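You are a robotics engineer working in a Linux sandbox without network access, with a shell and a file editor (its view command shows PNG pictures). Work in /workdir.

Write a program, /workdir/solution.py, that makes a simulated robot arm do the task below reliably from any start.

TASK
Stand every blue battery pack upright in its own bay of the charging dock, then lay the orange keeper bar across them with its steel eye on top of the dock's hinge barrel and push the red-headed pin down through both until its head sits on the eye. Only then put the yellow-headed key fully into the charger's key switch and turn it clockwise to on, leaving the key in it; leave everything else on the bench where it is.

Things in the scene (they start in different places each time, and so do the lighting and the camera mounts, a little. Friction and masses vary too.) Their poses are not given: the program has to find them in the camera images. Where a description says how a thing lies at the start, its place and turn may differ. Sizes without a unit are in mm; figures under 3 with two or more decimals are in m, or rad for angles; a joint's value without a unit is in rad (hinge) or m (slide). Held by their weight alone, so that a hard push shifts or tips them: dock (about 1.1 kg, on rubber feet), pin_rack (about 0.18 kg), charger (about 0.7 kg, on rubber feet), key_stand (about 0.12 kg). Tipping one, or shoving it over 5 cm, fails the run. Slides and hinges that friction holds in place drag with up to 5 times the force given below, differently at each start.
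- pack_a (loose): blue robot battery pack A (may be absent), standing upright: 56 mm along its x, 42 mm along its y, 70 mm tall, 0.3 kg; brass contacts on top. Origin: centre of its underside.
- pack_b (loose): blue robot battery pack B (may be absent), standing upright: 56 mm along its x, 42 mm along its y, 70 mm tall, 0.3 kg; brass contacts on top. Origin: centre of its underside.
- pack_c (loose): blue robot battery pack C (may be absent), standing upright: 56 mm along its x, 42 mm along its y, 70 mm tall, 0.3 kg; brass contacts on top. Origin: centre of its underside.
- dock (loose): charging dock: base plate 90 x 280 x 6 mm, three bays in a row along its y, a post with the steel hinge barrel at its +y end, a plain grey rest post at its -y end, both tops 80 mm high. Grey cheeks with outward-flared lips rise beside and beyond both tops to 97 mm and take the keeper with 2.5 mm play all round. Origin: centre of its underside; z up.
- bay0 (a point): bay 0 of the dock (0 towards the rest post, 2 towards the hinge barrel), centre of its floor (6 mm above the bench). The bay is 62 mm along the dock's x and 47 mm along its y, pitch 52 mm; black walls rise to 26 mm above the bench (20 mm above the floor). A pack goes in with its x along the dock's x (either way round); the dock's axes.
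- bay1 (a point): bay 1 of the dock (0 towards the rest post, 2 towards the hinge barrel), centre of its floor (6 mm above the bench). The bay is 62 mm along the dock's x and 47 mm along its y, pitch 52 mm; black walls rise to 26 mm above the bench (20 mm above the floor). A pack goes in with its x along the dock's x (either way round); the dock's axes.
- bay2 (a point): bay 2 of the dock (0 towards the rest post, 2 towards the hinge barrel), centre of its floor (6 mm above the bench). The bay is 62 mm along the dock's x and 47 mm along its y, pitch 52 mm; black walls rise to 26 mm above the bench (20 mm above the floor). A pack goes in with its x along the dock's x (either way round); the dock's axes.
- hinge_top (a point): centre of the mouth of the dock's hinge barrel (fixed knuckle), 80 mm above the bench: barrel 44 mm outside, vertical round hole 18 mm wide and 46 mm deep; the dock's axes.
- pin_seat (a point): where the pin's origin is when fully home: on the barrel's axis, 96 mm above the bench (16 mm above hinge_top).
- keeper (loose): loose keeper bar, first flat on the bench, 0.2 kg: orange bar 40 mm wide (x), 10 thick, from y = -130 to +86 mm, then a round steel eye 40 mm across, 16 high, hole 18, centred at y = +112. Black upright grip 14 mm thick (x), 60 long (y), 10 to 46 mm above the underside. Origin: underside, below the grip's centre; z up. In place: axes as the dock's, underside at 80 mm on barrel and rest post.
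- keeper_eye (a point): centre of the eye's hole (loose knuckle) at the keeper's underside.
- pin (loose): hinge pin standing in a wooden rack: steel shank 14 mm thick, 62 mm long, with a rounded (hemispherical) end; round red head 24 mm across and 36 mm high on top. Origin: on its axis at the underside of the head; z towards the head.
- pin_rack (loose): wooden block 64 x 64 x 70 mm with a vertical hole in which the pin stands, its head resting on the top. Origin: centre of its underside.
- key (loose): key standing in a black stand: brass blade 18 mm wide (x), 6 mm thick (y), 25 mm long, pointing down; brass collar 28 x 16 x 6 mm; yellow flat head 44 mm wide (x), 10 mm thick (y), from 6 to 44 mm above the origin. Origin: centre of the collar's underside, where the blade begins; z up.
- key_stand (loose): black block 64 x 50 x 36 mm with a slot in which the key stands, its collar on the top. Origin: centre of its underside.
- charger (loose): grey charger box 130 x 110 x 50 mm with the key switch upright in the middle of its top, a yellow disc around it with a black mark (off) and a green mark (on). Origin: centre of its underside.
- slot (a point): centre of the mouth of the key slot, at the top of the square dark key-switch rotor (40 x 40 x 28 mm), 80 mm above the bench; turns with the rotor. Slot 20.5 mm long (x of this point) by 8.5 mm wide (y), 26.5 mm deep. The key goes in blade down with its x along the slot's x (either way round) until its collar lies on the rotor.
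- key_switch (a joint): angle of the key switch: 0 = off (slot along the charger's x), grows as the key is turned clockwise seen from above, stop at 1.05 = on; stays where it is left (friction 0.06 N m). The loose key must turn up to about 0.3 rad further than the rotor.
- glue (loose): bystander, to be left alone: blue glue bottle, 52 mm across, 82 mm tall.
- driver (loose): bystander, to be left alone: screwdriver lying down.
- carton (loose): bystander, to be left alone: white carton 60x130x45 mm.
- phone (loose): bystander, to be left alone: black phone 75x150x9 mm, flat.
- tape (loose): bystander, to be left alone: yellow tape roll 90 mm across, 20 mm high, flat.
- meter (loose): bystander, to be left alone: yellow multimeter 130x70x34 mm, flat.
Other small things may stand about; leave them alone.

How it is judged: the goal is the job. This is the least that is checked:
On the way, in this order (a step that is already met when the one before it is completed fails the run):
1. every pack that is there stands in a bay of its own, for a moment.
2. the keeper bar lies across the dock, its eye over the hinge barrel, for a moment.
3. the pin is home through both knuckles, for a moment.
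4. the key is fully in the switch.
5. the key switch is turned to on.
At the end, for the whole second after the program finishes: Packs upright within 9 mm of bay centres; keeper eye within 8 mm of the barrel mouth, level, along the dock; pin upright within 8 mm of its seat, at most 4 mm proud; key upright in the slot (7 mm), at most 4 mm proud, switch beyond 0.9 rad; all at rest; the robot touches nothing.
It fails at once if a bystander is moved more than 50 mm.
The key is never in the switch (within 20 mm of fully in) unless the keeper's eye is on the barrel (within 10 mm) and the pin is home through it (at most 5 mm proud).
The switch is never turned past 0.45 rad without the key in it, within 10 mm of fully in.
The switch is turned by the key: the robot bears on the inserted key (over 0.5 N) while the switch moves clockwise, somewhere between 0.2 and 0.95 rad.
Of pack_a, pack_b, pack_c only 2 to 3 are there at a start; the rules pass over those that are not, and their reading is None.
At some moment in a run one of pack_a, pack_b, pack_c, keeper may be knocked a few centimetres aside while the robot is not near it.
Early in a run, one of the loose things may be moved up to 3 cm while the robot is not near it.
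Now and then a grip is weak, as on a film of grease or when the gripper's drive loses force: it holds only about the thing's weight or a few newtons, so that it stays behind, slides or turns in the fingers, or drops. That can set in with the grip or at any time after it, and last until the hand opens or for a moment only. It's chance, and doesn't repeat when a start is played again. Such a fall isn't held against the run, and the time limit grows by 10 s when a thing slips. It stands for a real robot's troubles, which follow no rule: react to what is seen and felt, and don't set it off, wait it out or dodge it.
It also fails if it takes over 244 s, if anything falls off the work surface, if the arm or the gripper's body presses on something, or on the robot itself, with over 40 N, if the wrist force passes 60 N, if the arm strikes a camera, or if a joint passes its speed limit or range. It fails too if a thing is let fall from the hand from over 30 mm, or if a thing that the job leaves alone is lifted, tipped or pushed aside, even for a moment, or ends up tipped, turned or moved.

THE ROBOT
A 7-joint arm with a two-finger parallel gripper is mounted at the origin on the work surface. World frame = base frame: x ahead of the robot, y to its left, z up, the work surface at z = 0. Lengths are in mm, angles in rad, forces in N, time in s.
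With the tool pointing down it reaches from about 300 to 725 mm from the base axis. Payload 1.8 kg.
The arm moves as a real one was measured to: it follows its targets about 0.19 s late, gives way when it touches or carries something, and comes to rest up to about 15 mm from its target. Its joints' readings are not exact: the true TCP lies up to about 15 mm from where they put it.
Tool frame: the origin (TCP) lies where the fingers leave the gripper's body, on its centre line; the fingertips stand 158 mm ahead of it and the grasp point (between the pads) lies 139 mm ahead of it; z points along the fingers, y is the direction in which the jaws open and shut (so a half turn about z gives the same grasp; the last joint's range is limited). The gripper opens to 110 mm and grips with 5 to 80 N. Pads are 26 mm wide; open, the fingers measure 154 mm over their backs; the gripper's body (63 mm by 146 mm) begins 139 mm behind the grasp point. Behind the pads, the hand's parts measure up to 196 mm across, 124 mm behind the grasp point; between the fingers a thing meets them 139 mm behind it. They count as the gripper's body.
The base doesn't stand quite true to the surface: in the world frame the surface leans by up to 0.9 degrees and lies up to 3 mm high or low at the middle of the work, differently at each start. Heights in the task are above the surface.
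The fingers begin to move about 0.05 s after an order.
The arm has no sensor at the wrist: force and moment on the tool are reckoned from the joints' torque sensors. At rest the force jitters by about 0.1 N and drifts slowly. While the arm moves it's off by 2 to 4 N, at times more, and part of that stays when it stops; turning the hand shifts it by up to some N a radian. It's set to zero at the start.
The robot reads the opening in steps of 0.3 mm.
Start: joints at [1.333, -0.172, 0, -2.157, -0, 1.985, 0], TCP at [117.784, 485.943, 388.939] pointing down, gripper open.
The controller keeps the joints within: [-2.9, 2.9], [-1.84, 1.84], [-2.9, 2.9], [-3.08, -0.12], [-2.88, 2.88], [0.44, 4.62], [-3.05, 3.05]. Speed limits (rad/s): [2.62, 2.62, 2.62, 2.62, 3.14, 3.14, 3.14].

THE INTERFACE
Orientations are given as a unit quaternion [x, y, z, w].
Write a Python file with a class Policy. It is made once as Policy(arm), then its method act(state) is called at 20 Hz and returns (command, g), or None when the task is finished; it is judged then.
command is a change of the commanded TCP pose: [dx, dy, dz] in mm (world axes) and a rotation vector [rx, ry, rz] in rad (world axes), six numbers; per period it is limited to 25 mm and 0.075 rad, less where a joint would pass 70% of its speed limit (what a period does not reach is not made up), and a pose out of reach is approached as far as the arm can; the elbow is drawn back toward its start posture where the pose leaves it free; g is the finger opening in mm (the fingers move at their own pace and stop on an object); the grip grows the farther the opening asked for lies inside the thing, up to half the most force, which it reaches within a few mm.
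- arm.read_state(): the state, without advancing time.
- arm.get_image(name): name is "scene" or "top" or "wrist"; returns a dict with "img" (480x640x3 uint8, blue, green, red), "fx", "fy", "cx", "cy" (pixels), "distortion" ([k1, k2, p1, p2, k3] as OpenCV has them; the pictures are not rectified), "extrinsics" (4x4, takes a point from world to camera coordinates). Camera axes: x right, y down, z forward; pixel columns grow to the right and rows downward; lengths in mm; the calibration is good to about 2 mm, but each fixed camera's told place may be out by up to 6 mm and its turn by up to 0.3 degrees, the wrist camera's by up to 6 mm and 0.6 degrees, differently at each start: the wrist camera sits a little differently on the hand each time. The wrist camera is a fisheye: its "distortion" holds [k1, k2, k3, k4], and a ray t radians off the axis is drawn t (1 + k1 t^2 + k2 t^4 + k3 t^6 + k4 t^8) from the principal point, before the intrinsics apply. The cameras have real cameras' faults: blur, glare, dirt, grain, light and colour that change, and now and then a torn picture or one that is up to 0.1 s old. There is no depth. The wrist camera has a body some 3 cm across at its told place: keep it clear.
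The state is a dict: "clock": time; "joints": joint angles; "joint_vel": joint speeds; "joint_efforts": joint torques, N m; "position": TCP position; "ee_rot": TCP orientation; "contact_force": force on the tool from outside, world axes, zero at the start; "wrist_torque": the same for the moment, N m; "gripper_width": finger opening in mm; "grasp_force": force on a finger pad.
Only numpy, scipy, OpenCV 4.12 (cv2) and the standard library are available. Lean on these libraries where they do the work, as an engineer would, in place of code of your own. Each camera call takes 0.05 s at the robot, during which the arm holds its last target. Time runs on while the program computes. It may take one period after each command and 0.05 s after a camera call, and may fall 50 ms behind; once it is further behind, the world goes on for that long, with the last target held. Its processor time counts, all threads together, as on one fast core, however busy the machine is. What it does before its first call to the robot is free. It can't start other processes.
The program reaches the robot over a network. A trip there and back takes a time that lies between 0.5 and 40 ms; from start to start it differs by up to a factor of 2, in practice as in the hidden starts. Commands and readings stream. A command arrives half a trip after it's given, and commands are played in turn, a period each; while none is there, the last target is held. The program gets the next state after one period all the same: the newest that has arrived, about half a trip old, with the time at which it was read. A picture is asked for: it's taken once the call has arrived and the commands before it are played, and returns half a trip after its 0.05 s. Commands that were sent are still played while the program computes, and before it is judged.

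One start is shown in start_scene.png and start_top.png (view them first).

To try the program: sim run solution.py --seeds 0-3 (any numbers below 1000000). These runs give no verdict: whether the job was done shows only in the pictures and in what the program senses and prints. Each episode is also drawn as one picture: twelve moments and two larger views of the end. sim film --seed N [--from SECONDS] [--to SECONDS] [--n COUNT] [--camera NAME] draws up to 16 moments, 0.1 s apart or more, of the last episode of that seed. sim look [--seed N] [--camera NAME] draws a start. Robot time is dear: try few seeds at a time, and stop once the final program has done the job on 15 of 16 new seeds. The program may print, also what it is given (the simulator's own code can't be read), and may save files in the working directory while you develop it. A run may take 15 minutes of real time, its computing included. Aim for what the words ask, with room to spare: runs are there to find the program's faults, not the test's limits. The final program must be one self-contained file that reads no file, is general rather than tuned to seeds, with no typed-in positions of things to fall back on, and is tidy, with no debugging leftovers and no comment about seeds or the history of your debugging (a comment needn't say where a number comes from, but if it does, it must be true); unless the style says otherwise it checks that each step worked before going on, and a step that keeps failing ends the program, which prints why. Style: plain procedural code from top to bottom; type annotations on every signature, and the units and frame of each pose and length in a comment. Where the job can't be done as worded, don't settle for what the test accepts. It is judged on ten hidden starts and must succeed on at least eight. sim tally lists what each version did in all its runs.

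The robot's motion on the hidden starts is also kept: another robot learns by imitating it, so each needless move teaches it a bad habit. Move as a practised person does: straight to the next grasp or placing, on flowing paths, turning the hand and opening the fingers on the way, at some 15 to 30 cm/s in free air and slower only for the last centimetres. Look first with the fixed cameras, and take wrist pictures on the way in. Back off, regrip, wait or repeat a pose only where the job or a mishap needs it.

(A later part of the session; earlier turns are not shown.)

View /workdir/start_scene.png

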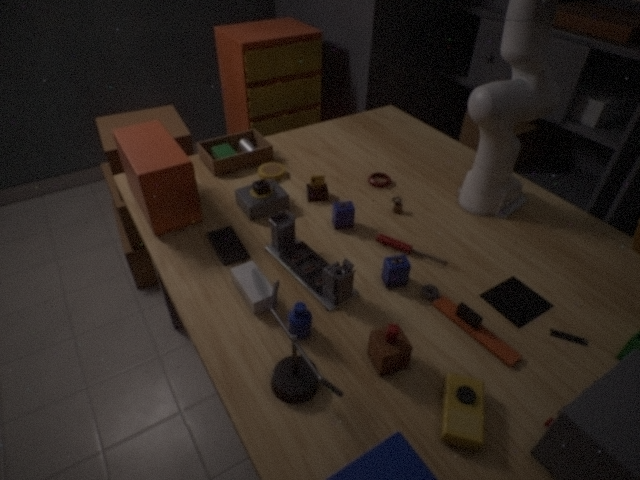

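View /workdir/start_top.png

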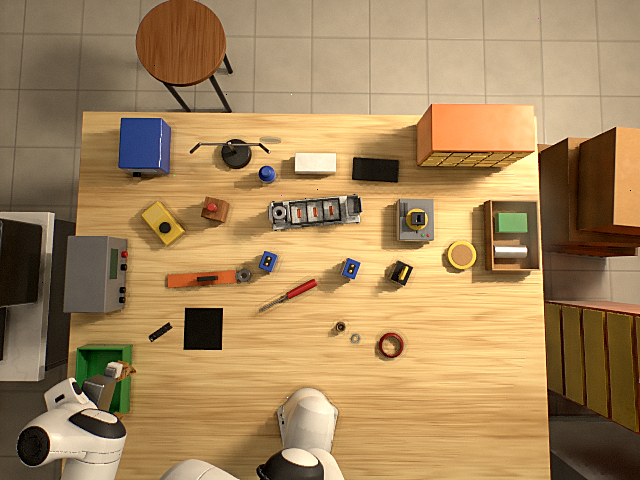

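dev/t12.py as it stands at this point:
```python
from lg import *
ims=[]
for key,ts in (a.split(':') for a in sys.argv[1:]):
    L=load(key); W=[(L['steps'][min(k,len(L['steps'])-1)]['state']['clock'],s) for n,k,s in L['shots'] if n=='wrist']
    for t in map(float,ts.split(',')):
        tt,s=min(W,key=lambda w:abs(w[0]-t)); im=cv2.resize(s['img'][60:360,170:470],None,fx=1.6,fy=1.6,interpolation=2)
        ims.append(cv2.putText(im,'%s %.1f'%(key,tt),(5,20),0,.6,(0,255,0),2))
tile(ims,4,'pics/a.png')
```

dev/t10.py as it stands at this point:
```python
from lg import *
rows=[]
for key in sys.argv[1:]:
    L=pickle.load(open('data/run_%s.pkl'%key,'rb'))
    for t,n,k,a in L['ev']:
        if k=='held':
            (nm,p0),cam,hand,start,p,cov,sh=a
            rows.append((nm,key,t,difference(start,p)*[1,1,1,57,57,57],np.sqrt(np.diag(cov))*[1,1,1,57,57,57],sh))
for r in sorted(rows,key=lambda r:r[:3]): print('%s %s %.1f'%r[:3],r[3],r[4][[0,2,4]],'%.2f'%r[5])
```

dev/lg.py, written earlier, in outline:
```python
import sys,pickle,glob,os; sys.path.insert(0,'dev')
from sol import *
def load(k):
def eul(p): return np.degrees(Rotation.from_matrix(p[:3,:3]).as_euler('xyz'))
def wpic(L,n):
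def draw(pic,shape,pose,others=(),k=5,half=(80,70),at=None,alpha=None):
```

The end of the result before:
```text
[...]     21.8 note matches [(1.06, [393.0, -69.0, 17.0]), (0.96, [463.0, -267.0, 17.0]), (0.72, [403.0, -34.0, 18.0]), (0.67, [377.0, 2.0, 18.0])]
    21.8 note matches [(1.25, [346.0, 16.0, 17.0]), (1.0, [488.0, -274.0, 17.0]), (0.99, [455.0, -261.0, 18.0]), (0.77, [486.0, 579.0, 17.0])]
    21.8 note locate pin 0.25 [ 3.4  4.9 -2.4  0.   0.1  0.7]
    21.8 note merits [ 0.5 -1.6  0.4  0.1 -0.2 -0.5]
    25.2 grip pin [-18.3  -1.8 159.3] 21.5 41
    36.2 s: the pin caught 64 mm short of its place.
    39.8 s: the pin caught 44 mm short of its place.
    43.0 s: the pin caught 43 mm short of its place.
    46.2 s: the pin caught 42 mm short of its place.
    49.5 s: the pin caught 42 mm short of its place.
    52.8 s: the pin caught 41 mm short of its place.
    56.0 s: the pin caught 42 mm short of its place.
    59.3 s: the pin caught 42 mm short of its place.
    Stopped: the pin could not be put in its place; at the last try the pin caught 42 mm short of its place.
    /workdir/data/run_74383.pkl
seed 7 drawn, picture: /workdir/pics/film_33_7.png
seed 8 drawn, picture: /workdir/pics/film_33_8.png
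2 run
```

```bash
cd /workdir && export OMP_NUM_THREADS=1 OPENBLAS_NUM_THREADS=1 && python3 dev/t12.py 81801:7,8.7,12,14.4 74383:20.2,21.8,23.5,24.5,31,33,37,57; python3 dev/lg.py 74383 21 38 track,held | cut -c1-180; python3 dev/t10.py 74383 | grep pin
```

View /workdir/pics/a.png

View /workdir/pics/film_33_8.png

```text
21.86 #22 track pin prior [345.9  16.4  17.3] fit [349.3  20.   17.1] [ -0.1  86.  -63.1] sd [1.7 2.4 6. ] share 0.26 hand [ 388. -112.  336.] cpu 34
23.33 #23 track pin prior [347.5  17.8  21. ] fit [352.1  20.1  19.6] [  2.2  86.  -62.7] sd [1.4 2.1 3.5] share 0.23 hand [395. -53. 269.] cpu 30
23.65 #24 track pin prior [347.5  17.8  21. ] fit [351.4  19.3  19.1] [  2.4  86.  -63.7] sd [1.2 2.  3.2] share 0.25 hand [395. -54. 254.] cpu 26
23.97 #25 track pin prior [351.2  18.5  20.4] fit [350.7  18.2  19.8] [  2.7  85.9 -63.7] sd [0.9 2.2 2.9] share 0.24 hand [386. -62. 216.] cpu 26
24.28 #26 track pin prior [351.2  18.5  20.4] fit [350.4  18.2  19.4] [  2.7  85.9 -63.9] sd [0.9 2.3 2.7] share 0.25 hand [387. -61. 199.] cpu 15
27.24 #27 held pin prior [-18.3  -0.  159.3] fit [-18.2   0.1 163.2] [-180.  -59.    0.] sd [1.4 0.7 3.5] share 0.14 hand [485. 151. 382.] cpu 61
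27.24 #27 track dock prior [661.9 110.3   5.5] fit [660.8 115.1   8.6] [-0.6  1.1  4.8] sd [0.5 0.4 1. ] share 0.20 hand [485. 151. 382.] cpu 61
27.56 #28 held pin prior [-18.3  -0.  159.3] fit [-18.1   0.3 164.5] [-180.   -58.9    0. ] sd [1.3 0.6 3.4] share 0.18 hand [507. 197. 364.] cpu 62
27.56 #28 track dock prior [661.9 110.3   5.5] fit [659.8 119.    7.4] [-0.6 -0.4  4.3] sd [0.9 0.6 1.3] share 0.20 hand [507. 197. 364.] cpu 62
27.88 #29 held pin prior [-18.3  -0.  159.3] fit [-18.   -0.  161.1] [180.  -60.7   0. ] sd [1.4 0.6 4.3] share 0.17 hand [517. 219. 341.] cpu 49
27.88 #29 track dock prior [661.9 110.3   5.5] fit [657.  119.1   1.2] [-0.7 -1.8  5.4] sd [0.9 1.1 1.8] share 0.21 hand [517. 219. 341.] cpu 49
28.19 #30 held pin prior [-18.3  -0.  159.3] fit [-18.   0. 162.] [180.  -60.8   0. ] sd [1.4 0.7 4.2] share 0.09 hand [518. 215. 317.] cpu 79
28.19 #30 track dock prior [661.9 110.3   5.5] fit [667.2 116.4  -4.6] [ 0.3 -1.5  0.4] sd [1.5 1.6 2.5] share 0.30 hand [518. 215. 317.] cpu 79
28.51 #31 held pin prior [-18.3  -0.  159.3] fit [-18.1   0.  161.5] [180.  -60.8   0. ] sd [1.4 0.7 3.4] share 0.20 hand [525. 219. 299.] cpu 33
28.51 #31 track dock prior [665.3 117.   -2.8] fit [657.5 121.2   3.5] [-0.1 -1.1  1.6] sd [1.2 0.7 1.2] share 0.37 hand [525. 219. 299.] cpu 33
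28.98 #32 held pin prior [-18.3  -0.  159.3] fit [-18.   -0.1 159. ] [180.  -62.8   0. ] sd [1.4 0.7 4.1] share 0.10 hand [532. 228. 285.] cpu 37
28.98 #32 track dock prior [661.1 121.5   2.6] fit [657.8 122.5   4.4] [-0.1 -1.   1.1] sd [1.2 0.7 1.2] share 0.45 hand [532. 228. 285.] cpu 37
36.44 #33 held pin prior [-18.3  -0.  159.3] fit [-18.1   0.  160.7] [-180.   -61.5   -0. ] sd [1.4 0.7 3.5] share 0.18 hand [534. 226. 276.] cpu 60
36.44 #33 track dock prior [659.1 122.    3.5] fit [658.8 122.5   3. ] [-0.  -0.9  1.6] sd [1.1 0.9 1.4] share 0.42 hand [534. 226. 276.] cpu 60
36.76 #34 held pin prior [-18.3  -0.  159.3] fit [-18.2   0.  160.3] [180.  -60.6   0. ] sd [1.4 0.7 3.5] share 0.11 hand [534. 231. 312.] cpu 35
36.76 #34 track dock prior [659.3 122.3   3.3] fit [654.9 120.7   1.2] [-0.3 -1.2  3.7] sd [1.3 0.7 1.3] share 0.41 hand [534. 231. 312.] cpu 35
37.08 #35 held pin prior [-18.3  -0.  159.3] fit [-18.1   0.  160.3] [180.  -61.2   0. ] sd [1.4 0.6 3.5] share 0.16 hand [529. 236. 294.] cpu 27
37.08 #35 track dock prior [657.1 121.2   1.7] fit [658.5 121.7   3. ] [-0.1 -1.   1.5] sd [1.4 0.7 1.2] share 0.44 hand [529. 236. 294.] cpu 27
pin 74383 27.2 [0.1 0.1 3.9 0.  1.  0. ] [1.4 3.5 2. ] 0.14
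pin 74383 27.6 [0.2 0.3 5.2 0.  1.  0. ] [1.3 3.4 1.9] 0.18
pin 74383 27.9 [ 0.3 -0.   1.9 -0.  -0.7 -0. ] [1.4 4.3 2.3] 0.17
pin 74383 28.2 [ 0.3  0.   2.8 -0.  -0.8 -0. ] [1.4 4.2 2.3] 0.09
pin 74383 28.5 [ 0.2  0.   2.2 -0.  -0.8 -0. ] [1.4 3.4 2. ] 0.20
pin 74383 29.0 [ 0.3 -0.1 -0.3 -0.  -2.8 -0. ] [1.4 4.1 2.1] 0.10
pin 74383 36.4 [ 0.2  0.   1.4  0.  -1.5  0. ] [1.4 3.5 1.9] 0.18
pin 74383 36.8 [ 0.1  0.   1.  -0.  -0.6 -0. ] [1.4 3.5 2.3] 0.11
pin 74383 37.1 [ 0.2  0.   1.  -0.  -1.2 -0. ] [1.4 3.5 2.1] 0.16
pin 74383 40.0 [ 0.2 -0.1 -0.2 -0.  -1.5 -0. ] [1.4 3.6 2.4] 0.15
pin 74383 40.4 [ 0.1 -0.  -0.2 -0.  -1.2 -0. ] [1.3 3.2 2.1] 0.23
pin 74383 43.3 [ 0.1 -0.1 -0.4 -0.  -1.2 -0. ] [1.4 3.5 2.3] 0.16
pin 74383 43.6 [ 0.2  0.1  2.1 -0.  -1.5 -0. ] [1.4 3.7 2.1] 0.16
pin 74383 46.4 [ 0.2  0.   1.  -0.  -1.  -0. ] [1.4 3.5 2.3] 0.19
pin 74383 46.7 [ 0.1  0.1  0.1 -0.  -1.1 -0. ] [1.3 3.2 2. ] 0.23
pin 74383 49.7 [ 0.1  0.1  1.2 -0.  -0.7 -0. ] [1.4 3.4 2.4] 0.20
pin 74383 50.1 [ 0.2 -0.1  0.3  0.  -1.7  0. ] [1.4 3.4 2.2] 0.15
pin 74383 53.0 [ 0.2 -0.1 -0.5 -0.  -1.3 -0. ] [1.4 3.4 2.4] 0.19
pin 74383 53.3 [ 0.6 -0.3 -2.   0.  -4.   0. ] [1.3 3.3 2. ] 0.20
pin 74383 56.3 [ 0.2 -0.   0.8  0.  -0.9  0. ] [1.4 3.4 2.3] 0.21
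pin 74383 56.6 [ 0.5 -0.2  0.4  0.  -2.9  0. ] [1.3 3.3 2.1] 0.21
```

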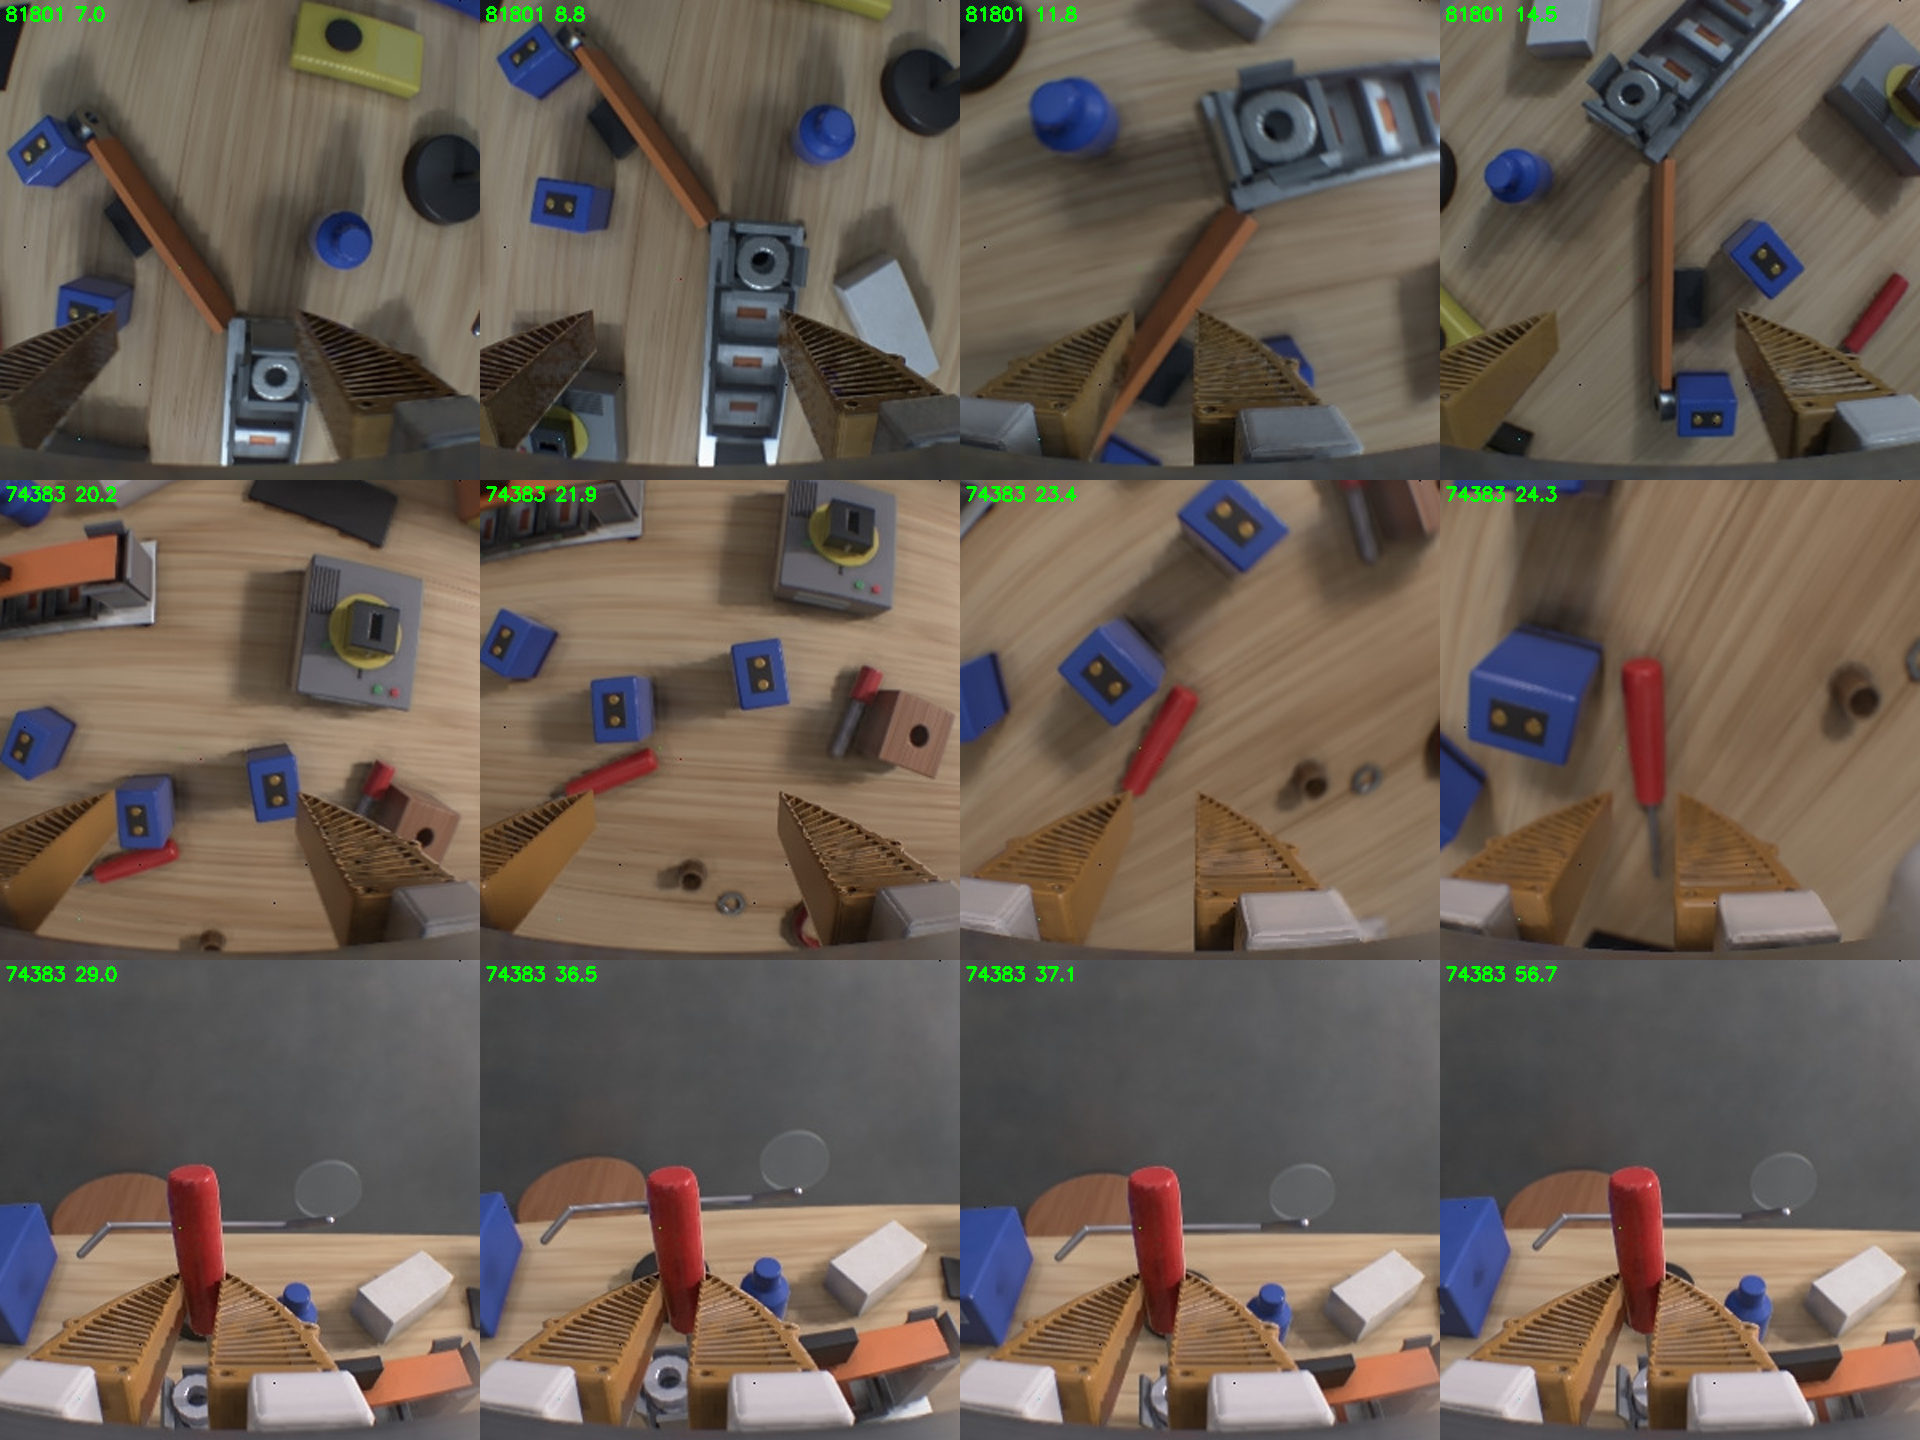

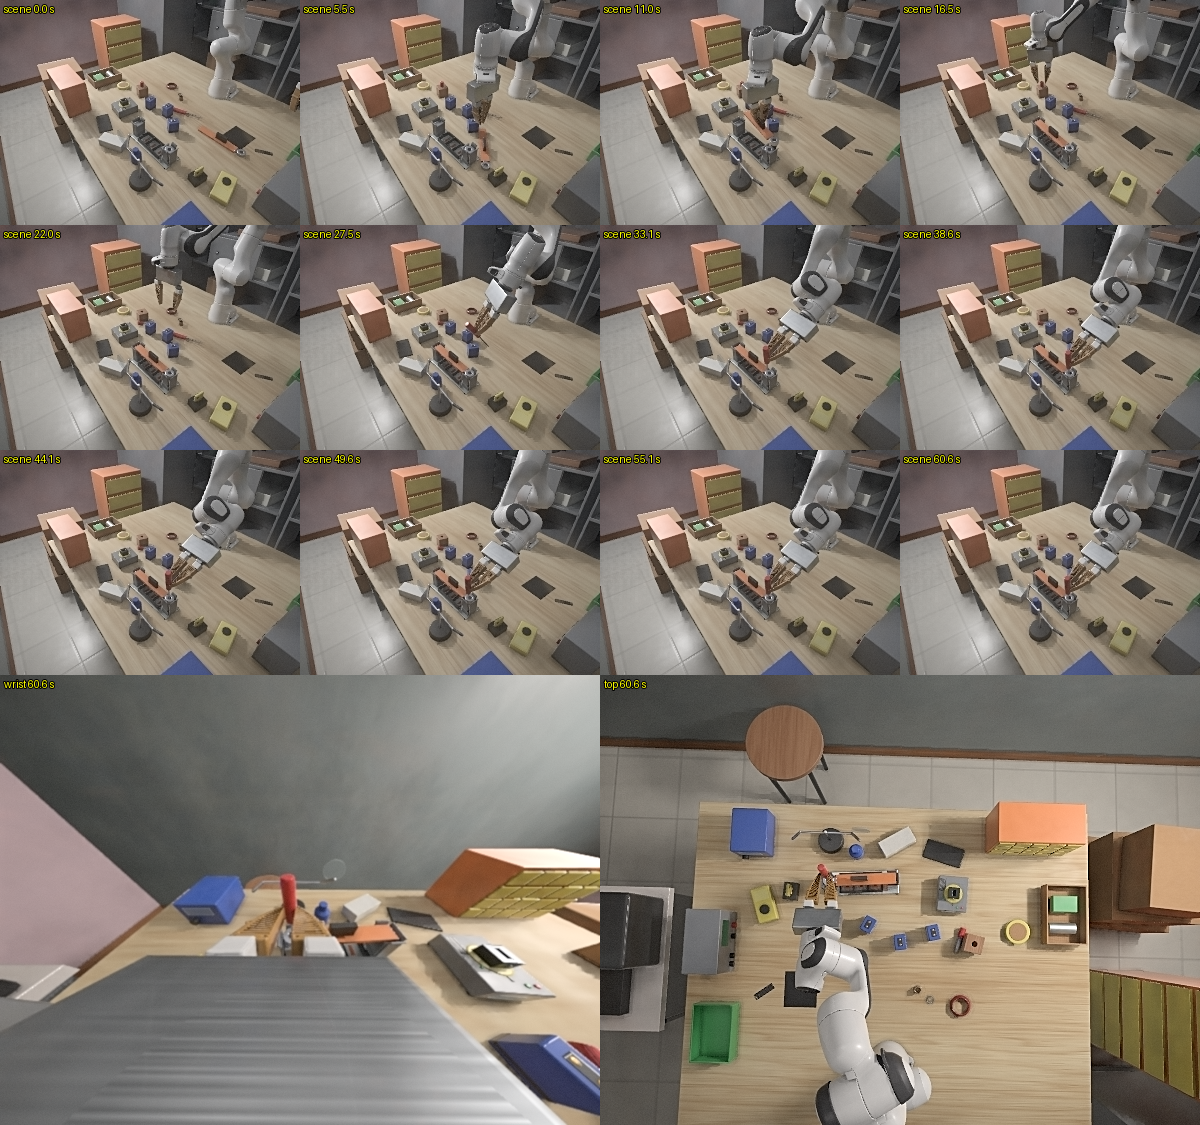

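```bash
cd /workdir && export OMP_NUM_THREADS=1 OPENBLAS_NUM_THREADS=1 && python3 dev/lg.py 74383 27 36.3 move | cut -c1-150 | awk 'NR%4==0'; python3 - <<'E'
import sys; sys.path.insert(0,'dev')
from lg import *
L=pickle.load(open('data/run_74383.pkl','rb'))
for s in L['steps']:
    if 26<s['state']['clock']<34 and int(s['state']['clock']*20)%10==0: print(np.round(s['state']['joints']*100), difference(tcp_pose(s['state']),s['commanded'])*[1,1,1,57,57,57])
E
```

```text
27.19 miss 169.9 h  104.3 real  109.4 [ 125.5   83.8 -110.   -15.7  -33.3   31.1] 0 F [-0.4  9.1 -1.7] v [228. 158.   0.] w 21.5 g 40 cpu 5
27.46 miss 107.3 h  104.3 real  105.2 [  77.    54.1 -106.6   -7.2  -25.3   22.5] 0 F [-0.9  8.8 -2.9] v [203. 140.   0.] w 21.5 g 40 cpu 4
27.73 miss  51.3 h  104.3 real  109.6 [  33.6   28.2 -111.    -1.1  -14.4   13.2] 0 F [-2.3  7.2 -4. ] v [156. 108.   0.] w 21.5 g 40 cpu 4
27.93 miss  26.4 h  100.7 real  108.9 [  17.8   15.9 -105.6    0.6   -7.2    7.2] 0 F [-2.2  7.  -4.8] v [ 52.  36. -43.] w 21.5 g 40 cpu 3
28.19 miss  33.4 h  100.7 real  105.9 [  23.8   22.4 -102.9    0.4   -6.1    3.7] 1 F [-2.5  6.  -3.7] v [ 53.  33. -13.] w 21.5 g 40 cpu 79
28.46 miss  19.2 h   94.9 real  100.3 [ 13.8  13.  -96.    0.1  -4.1   2.9] 1 F [-3.6  4.6 -4.3] v [ 18.  11. -44.] w 21.5 g 40 cpu 4
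28.73 miss   9.2 h   84.4 real   89.8 [  3.1   8.6 -86.6  -0.2  -2.8   2.3] 2 F [-4.5  4.5 -3. ] v [ -6.  15. -37.] w 21.5 g 40 cpu 5
28.93 miss   7.6 h   79.3 real   87.4 [  0.1   7.6 -81.9   0.3  -1.9   2. ] 2 F [-4.9  3.3 -1.3] v [ -2.   5. -12.] w 21.8 g 40 cpu 5
29.19 miss   8.8 h   75.7 real   86.2 [ -2.9   8.3 -83.9   0.6  -1.2   2.1] 13 F [-4.9  1.6 -0.2] v [ -4.   3. -15.] w 21.8 g 40 cpu 6
29.39 miss   8.6 h   72.7 real   85.7 [ -4.    7.7 -82.6   0.6  -0.8   2.1] 13 F [-4.4  1.5  1.2] v [ -1.   1. -15.] w 21.8 g 40 cpu 2
29.59 miss   8.8 h   69.7 real   80.8 [ -4.1   7.8 -80.6   0.6  -0.4   2.1] 13 F [-3.   0.5  0.4] v [ -0.   0. -15.] w 21.8 g 41 cpu 2
29.79 miss  10.0 h   66.8 real   71.3 [ -1.    9.9 -71.1   0.6  -0.6   2.2] 13 F [-3.3  0.7 -0.5] v [-0.  0. -9.] w 21.8 g 41 cpu 5
29.99 miss  12.2 h   65.6 real   62.7 [  0.7  12.1 -62.5   0.6  -1.1   2.3] 13 F [-4.1  0.1  0.4] v [-0.  0.  0.] w 21.8 g 41 cpu 4
30.19 miss  12.7 h   65.6 real   61.9 [  0.7  12.7 -61.8   0.5  -1.1   2.4] 13 F [-4.   0.1  1. ] v [-0.  0.  0.] w 21.8 g 41 cpu 3
30.39 miss  12.7 h   65.6 real   62.0 [  1.3  12.6 -62.    0.4  -1.3   2.3] 13 F [-3.2  0.3 -0.9] v [-0.  0.  0.] w 21.8 g 41 cpu 1
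30.59 miss  13.0 h   65.6 real   62.1 [  1.6  12.9 -62.1   0.2  -1.4   2.2] 13 F [-3.   0.4 -1.5] v [-0.  0.  0.] w 21.8 g 41 cpu 3
30.79 miss  13.1 h   65.6 real   62.1 [  1.4  13.  -62.1   0.2  -1.5   2.3] 13 F [-3.2  0.3 -1.9] v [-0.  0.  0.] w 21.8 g 41 cpu 3
30.99 miss  13.3 h   65.6 real   62.1 [  1.4  13.3 -62.1  -0.   -1.7   2.4] 13 F [-3.3  0.4 -2.5] v [-0.  0.  0.] w 21.8 g 41 cpu 7
31.19 miss  13.4 h   65.6 real   62.1 [  1.4  13.3 -62.1   0.   -1.8   2.4] 13 F [-3.3  0.4 -3. ] v [-0.  0.  0.] w 21.8 g 41 cpu 4
31.39 miss  13.2 h   65.6 real   62.1 [  1.4  13.1 -62.1   0.1  -1.9   2.3] 13 F [-3.4  0.2 -3.5] v [-0.  0.  0.] w 21.8 g 41 cpu 3
31.59 miss  13.2 h   65.6 real   62.1 [  1.2  13.2 -62.1   0.1  -2.    2.3] 13 F [-3.5  0.5 -3.6] v [-0.  0.  0.] w 21.8 g 41 cpu 4
31.79 miss  13.3 h   65.6 real   62.2 [  1.2  13.2 -62.2   0.1  -2.1   2.3] 13 F [-3.4  0.3 -4.2] v [-0.  0.  0.] w 21.8 g 41 cpu 1
31.99 miss  13.3 h   65.6 real   62.2 [  1.2  13.3 -62.2   0.   -2.2   2.3] 13 F [-3.4  0.2 -4.7] v [-0.  0.  0.] w 21.8 g 41 cpu 2
32.19 miss  13.4 h   65.6 real   62.2 [  1.2  13.3 -62.2   0.   -2.3   2.3] 13 F [-3.3  0.2 -4.9] v [-0.  0.  0.] w 21.8 g 41 cpu 4
32.39 miss  13.4 h   65.6 real   62.2 [  1.2  13.3 -62.2   0.   -2.4   2.3] 13 F [-3.6  0.1 -5.5] v [-0.  0.  0.] w 21.8 g 41 cpu 5
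32.59 miss  13.4 h   65.6 real   62.2 [  1.2  13.4 -62.2   0.   -2.5   2.3] 13 F [-4.   0.2 -5.9] v [-0.  0.  0.] w 21.8 g 41 cpu 5
32.79 miss  13.4 h   65.6 real   62.3 [  1.2  13.4 -62.3   0.   -2.6   2.3] 13 F [-3.9 -0.1 -6.3] v [-0.  0.  0.] w 21.8 g 41 cpu 2
32.99 miss  13.5 h   65.6 real   62.3 [  1.1  13.5 -62.3  -0.   -2.7   2.3] 13 F [-4.   0.2 -6.6] v [-0.  0.  0.] w 21.8 g 41 cpu 2
33.19 miss  12.7 h   65.6 real   63.9 [  0.5  12.7 -63.4  -0.1  -2.7   2.3] 13 F [-3.6 -0.1 -7. ] v [-0.  0.  0.] w 21.8 g 40 cpu 2
33.39 miss  12.2 h   65.6 real   65.1 [ -0.1  12.2 -65.   -0.1  -2.7   2.3] 13 F [-4.1 -0.1 -7.5] v [-0.  0.  0.] w 21.8 g 40 cpu 7
33.59 miss  12.2 h   65.6 real   65.2 [ -0.   12.2 -65.2  -0.1  -2.7   2.3] 13 F [-3.8 -0.3 -7.5] v [-0.  0.  0.] w 21.8 g 40 cpu 3
33.79 miss  12.2 h   65.6 real   65.2 [ -0.   12.2 -65.2  -0.1  -2.7   2.3] 13 F [-3.7 -0.1 -7.4] v [-0.  0.  0.] w 21.8 g 40 cpu 5
33.99 miss  12.1 h   65.6 real   65.2 [  0.   12.1 -65.2  -0.1  -2.7   2.3] 13 F [-3.7 -0.2 -7.5] v [-0.  0.  0.] w 21.8 g 40 cpu 3
34.19 miss  12.1 h   65.6 real   65.3 [  0.1  12.1 -65.3  -0.   -2.7   2.3] 13 F [-3.6 -0.2 -7.4] v [-0.  0.  0.] w 21.8 g 40 cpu 2
34.39 miss  12.1 h   65.6 real   65.4 [  0.   12.1 -65.4  -0.   -2.7   2.3] 13 F [-3.8 -0.2 -7.3] v [-0.  0.  0.] w 21.8 g 40 cpu 8
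34.59 miss   0.0 h   64.0 real   65.5 [ -0.   12.  -63.9  -0.   -2.7   2.3] 0 F [-3.7 -0.1 -7.4] v [ -0.   0. -32.] w 21.8 g 40 cpu 2
34.79 miss   0.0 h   57.6 real   65.4 [ -0.   12.  -58.8  -0.   -2.7   2.3] 0 F [-3.9 -0.  -6.3] v [ -0.   0. -32.] w 21.8 g 40 cpu 4
34.99 miss   0.1 h   51.4 real   64.9 [ -1.7  11.9 -58.2   0.   -2.2   2.3] 1 F [-5.  -0.3 -2.9] v [ -0.  -0. -23.] w 21.8 g 41 cpu 4
35.19 miss   0.2 h   48.1 real   64.7 [ -2.9  11.8 -60.7   0.1  -1.7   2.3] 1 F [-5.3  0.3 -1.7] v [ -2.   1. -14.] w 21.8 g 41 cpu 2
35.39 miss   0.4 h   46.1 real   64.5 [ -1.2  11.4 -62.1   0.   -1.7   2.3] 1 F [-5.   0.2 -0.7] v [-17.  -7.  -6.] w 21.8 g 41 cpu 5
35.59 miss   0.7 h   45.4 real   64.5 [ -1.5  14.7 -63.6   0.1  -1.6   2.4] 1 F [-4.1  0.2 -0.1] v [  7. -17.  -1.] w 21.8 g 41 cpu 4
35.79 miss   0.9 h   44.4 real   64.9 [ -4.6  15.  -63.9  -0.   -1.5   2.6] 1 F [-2.8  1.7 -0.6] v [19. 11. -5.] w 21.8 g 40 cpu 2
35.99 miss   1.1 h   43.4 real   64.4 [ -4.9  10.4 -63.3  -0.3  -1.6   2.7] 1 F [-4.1  1.7 -0. ] v [-7. 20. -0.] w 21.8 g 40 cpu 3
[ -31.  -13.    2. -251.   39.  203.   63.] [-7.9 -1.  65.7 -0.8  0.1 -0.4]
[ -29.  -31.    2. -238.   32.  179.   73.] [ 34.2  65.3  42.8 -11.1  -5.5   8. ]
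[ -10.  -31.   28. -228.    5.  200.   92.] [ 31.5  60.5 -11.8  -9.  -10.8  11.1]
[  -3.  -19.   43. -230.  -39.  239.  110.] [ 12.9  29.  -16.9  -3.8 -12.4  10.3]
[ -12.   -9.   51. -236. -126.  276.  163.] [  4.6  -0.1 -30.3   1.  -10.    9.7]
[ -15.   -1.   51. -233. -189.  282.  214.] [ 19.4  14.9 -21.4   0.4  -8.    4.7]
[  -7.    6.   47. -230. -203.  273.  227.] [  4.9  14.8 -21.6   1.1  -5.4   5. ]
[  -0.    7.   41. -230. -207.  270.  231.] [ -4.8  10.5 -35.1   1.5  -3.8   5. ]
[   6.    9.   36. -231. -212.  268.  236.] [ -0.6  16.  -13.9   2.4  -4.4   5.8]
[  10.    9.   31. -231. -212.  269.  237.] [ 1.2 17.8 -6.3  2.7 -4.3  5.3]
[  14.    9.   27. -231. -211.  270.  237.] [ 2.3 17.7 -3.2  1.2 -4.3  6. ]
[  17.    9.   23. -231. -210.  271.  236.] [ 3.  17.6 -0.7  1.5 -4.7  5.9]
[  19.    9.   20. -230. -209.  272.  235.] [ 3.7 17.8  1.9  1.5 -5.   5.9]
[  22.    9.   18. -230. -209.  273.  234.] [ 4.4 18.   4.5  1.5 -5.4  5.9]
[  23.    9.   16. -230. -208.  274.  234.] [ 5.1 18.2  7.1  1.5 -5.7  5.9]
[  25.    8.   14. -229. -207.  274.  233.] [ 3.4 16.7  4.9  1.3 -5.6  5.8]
```

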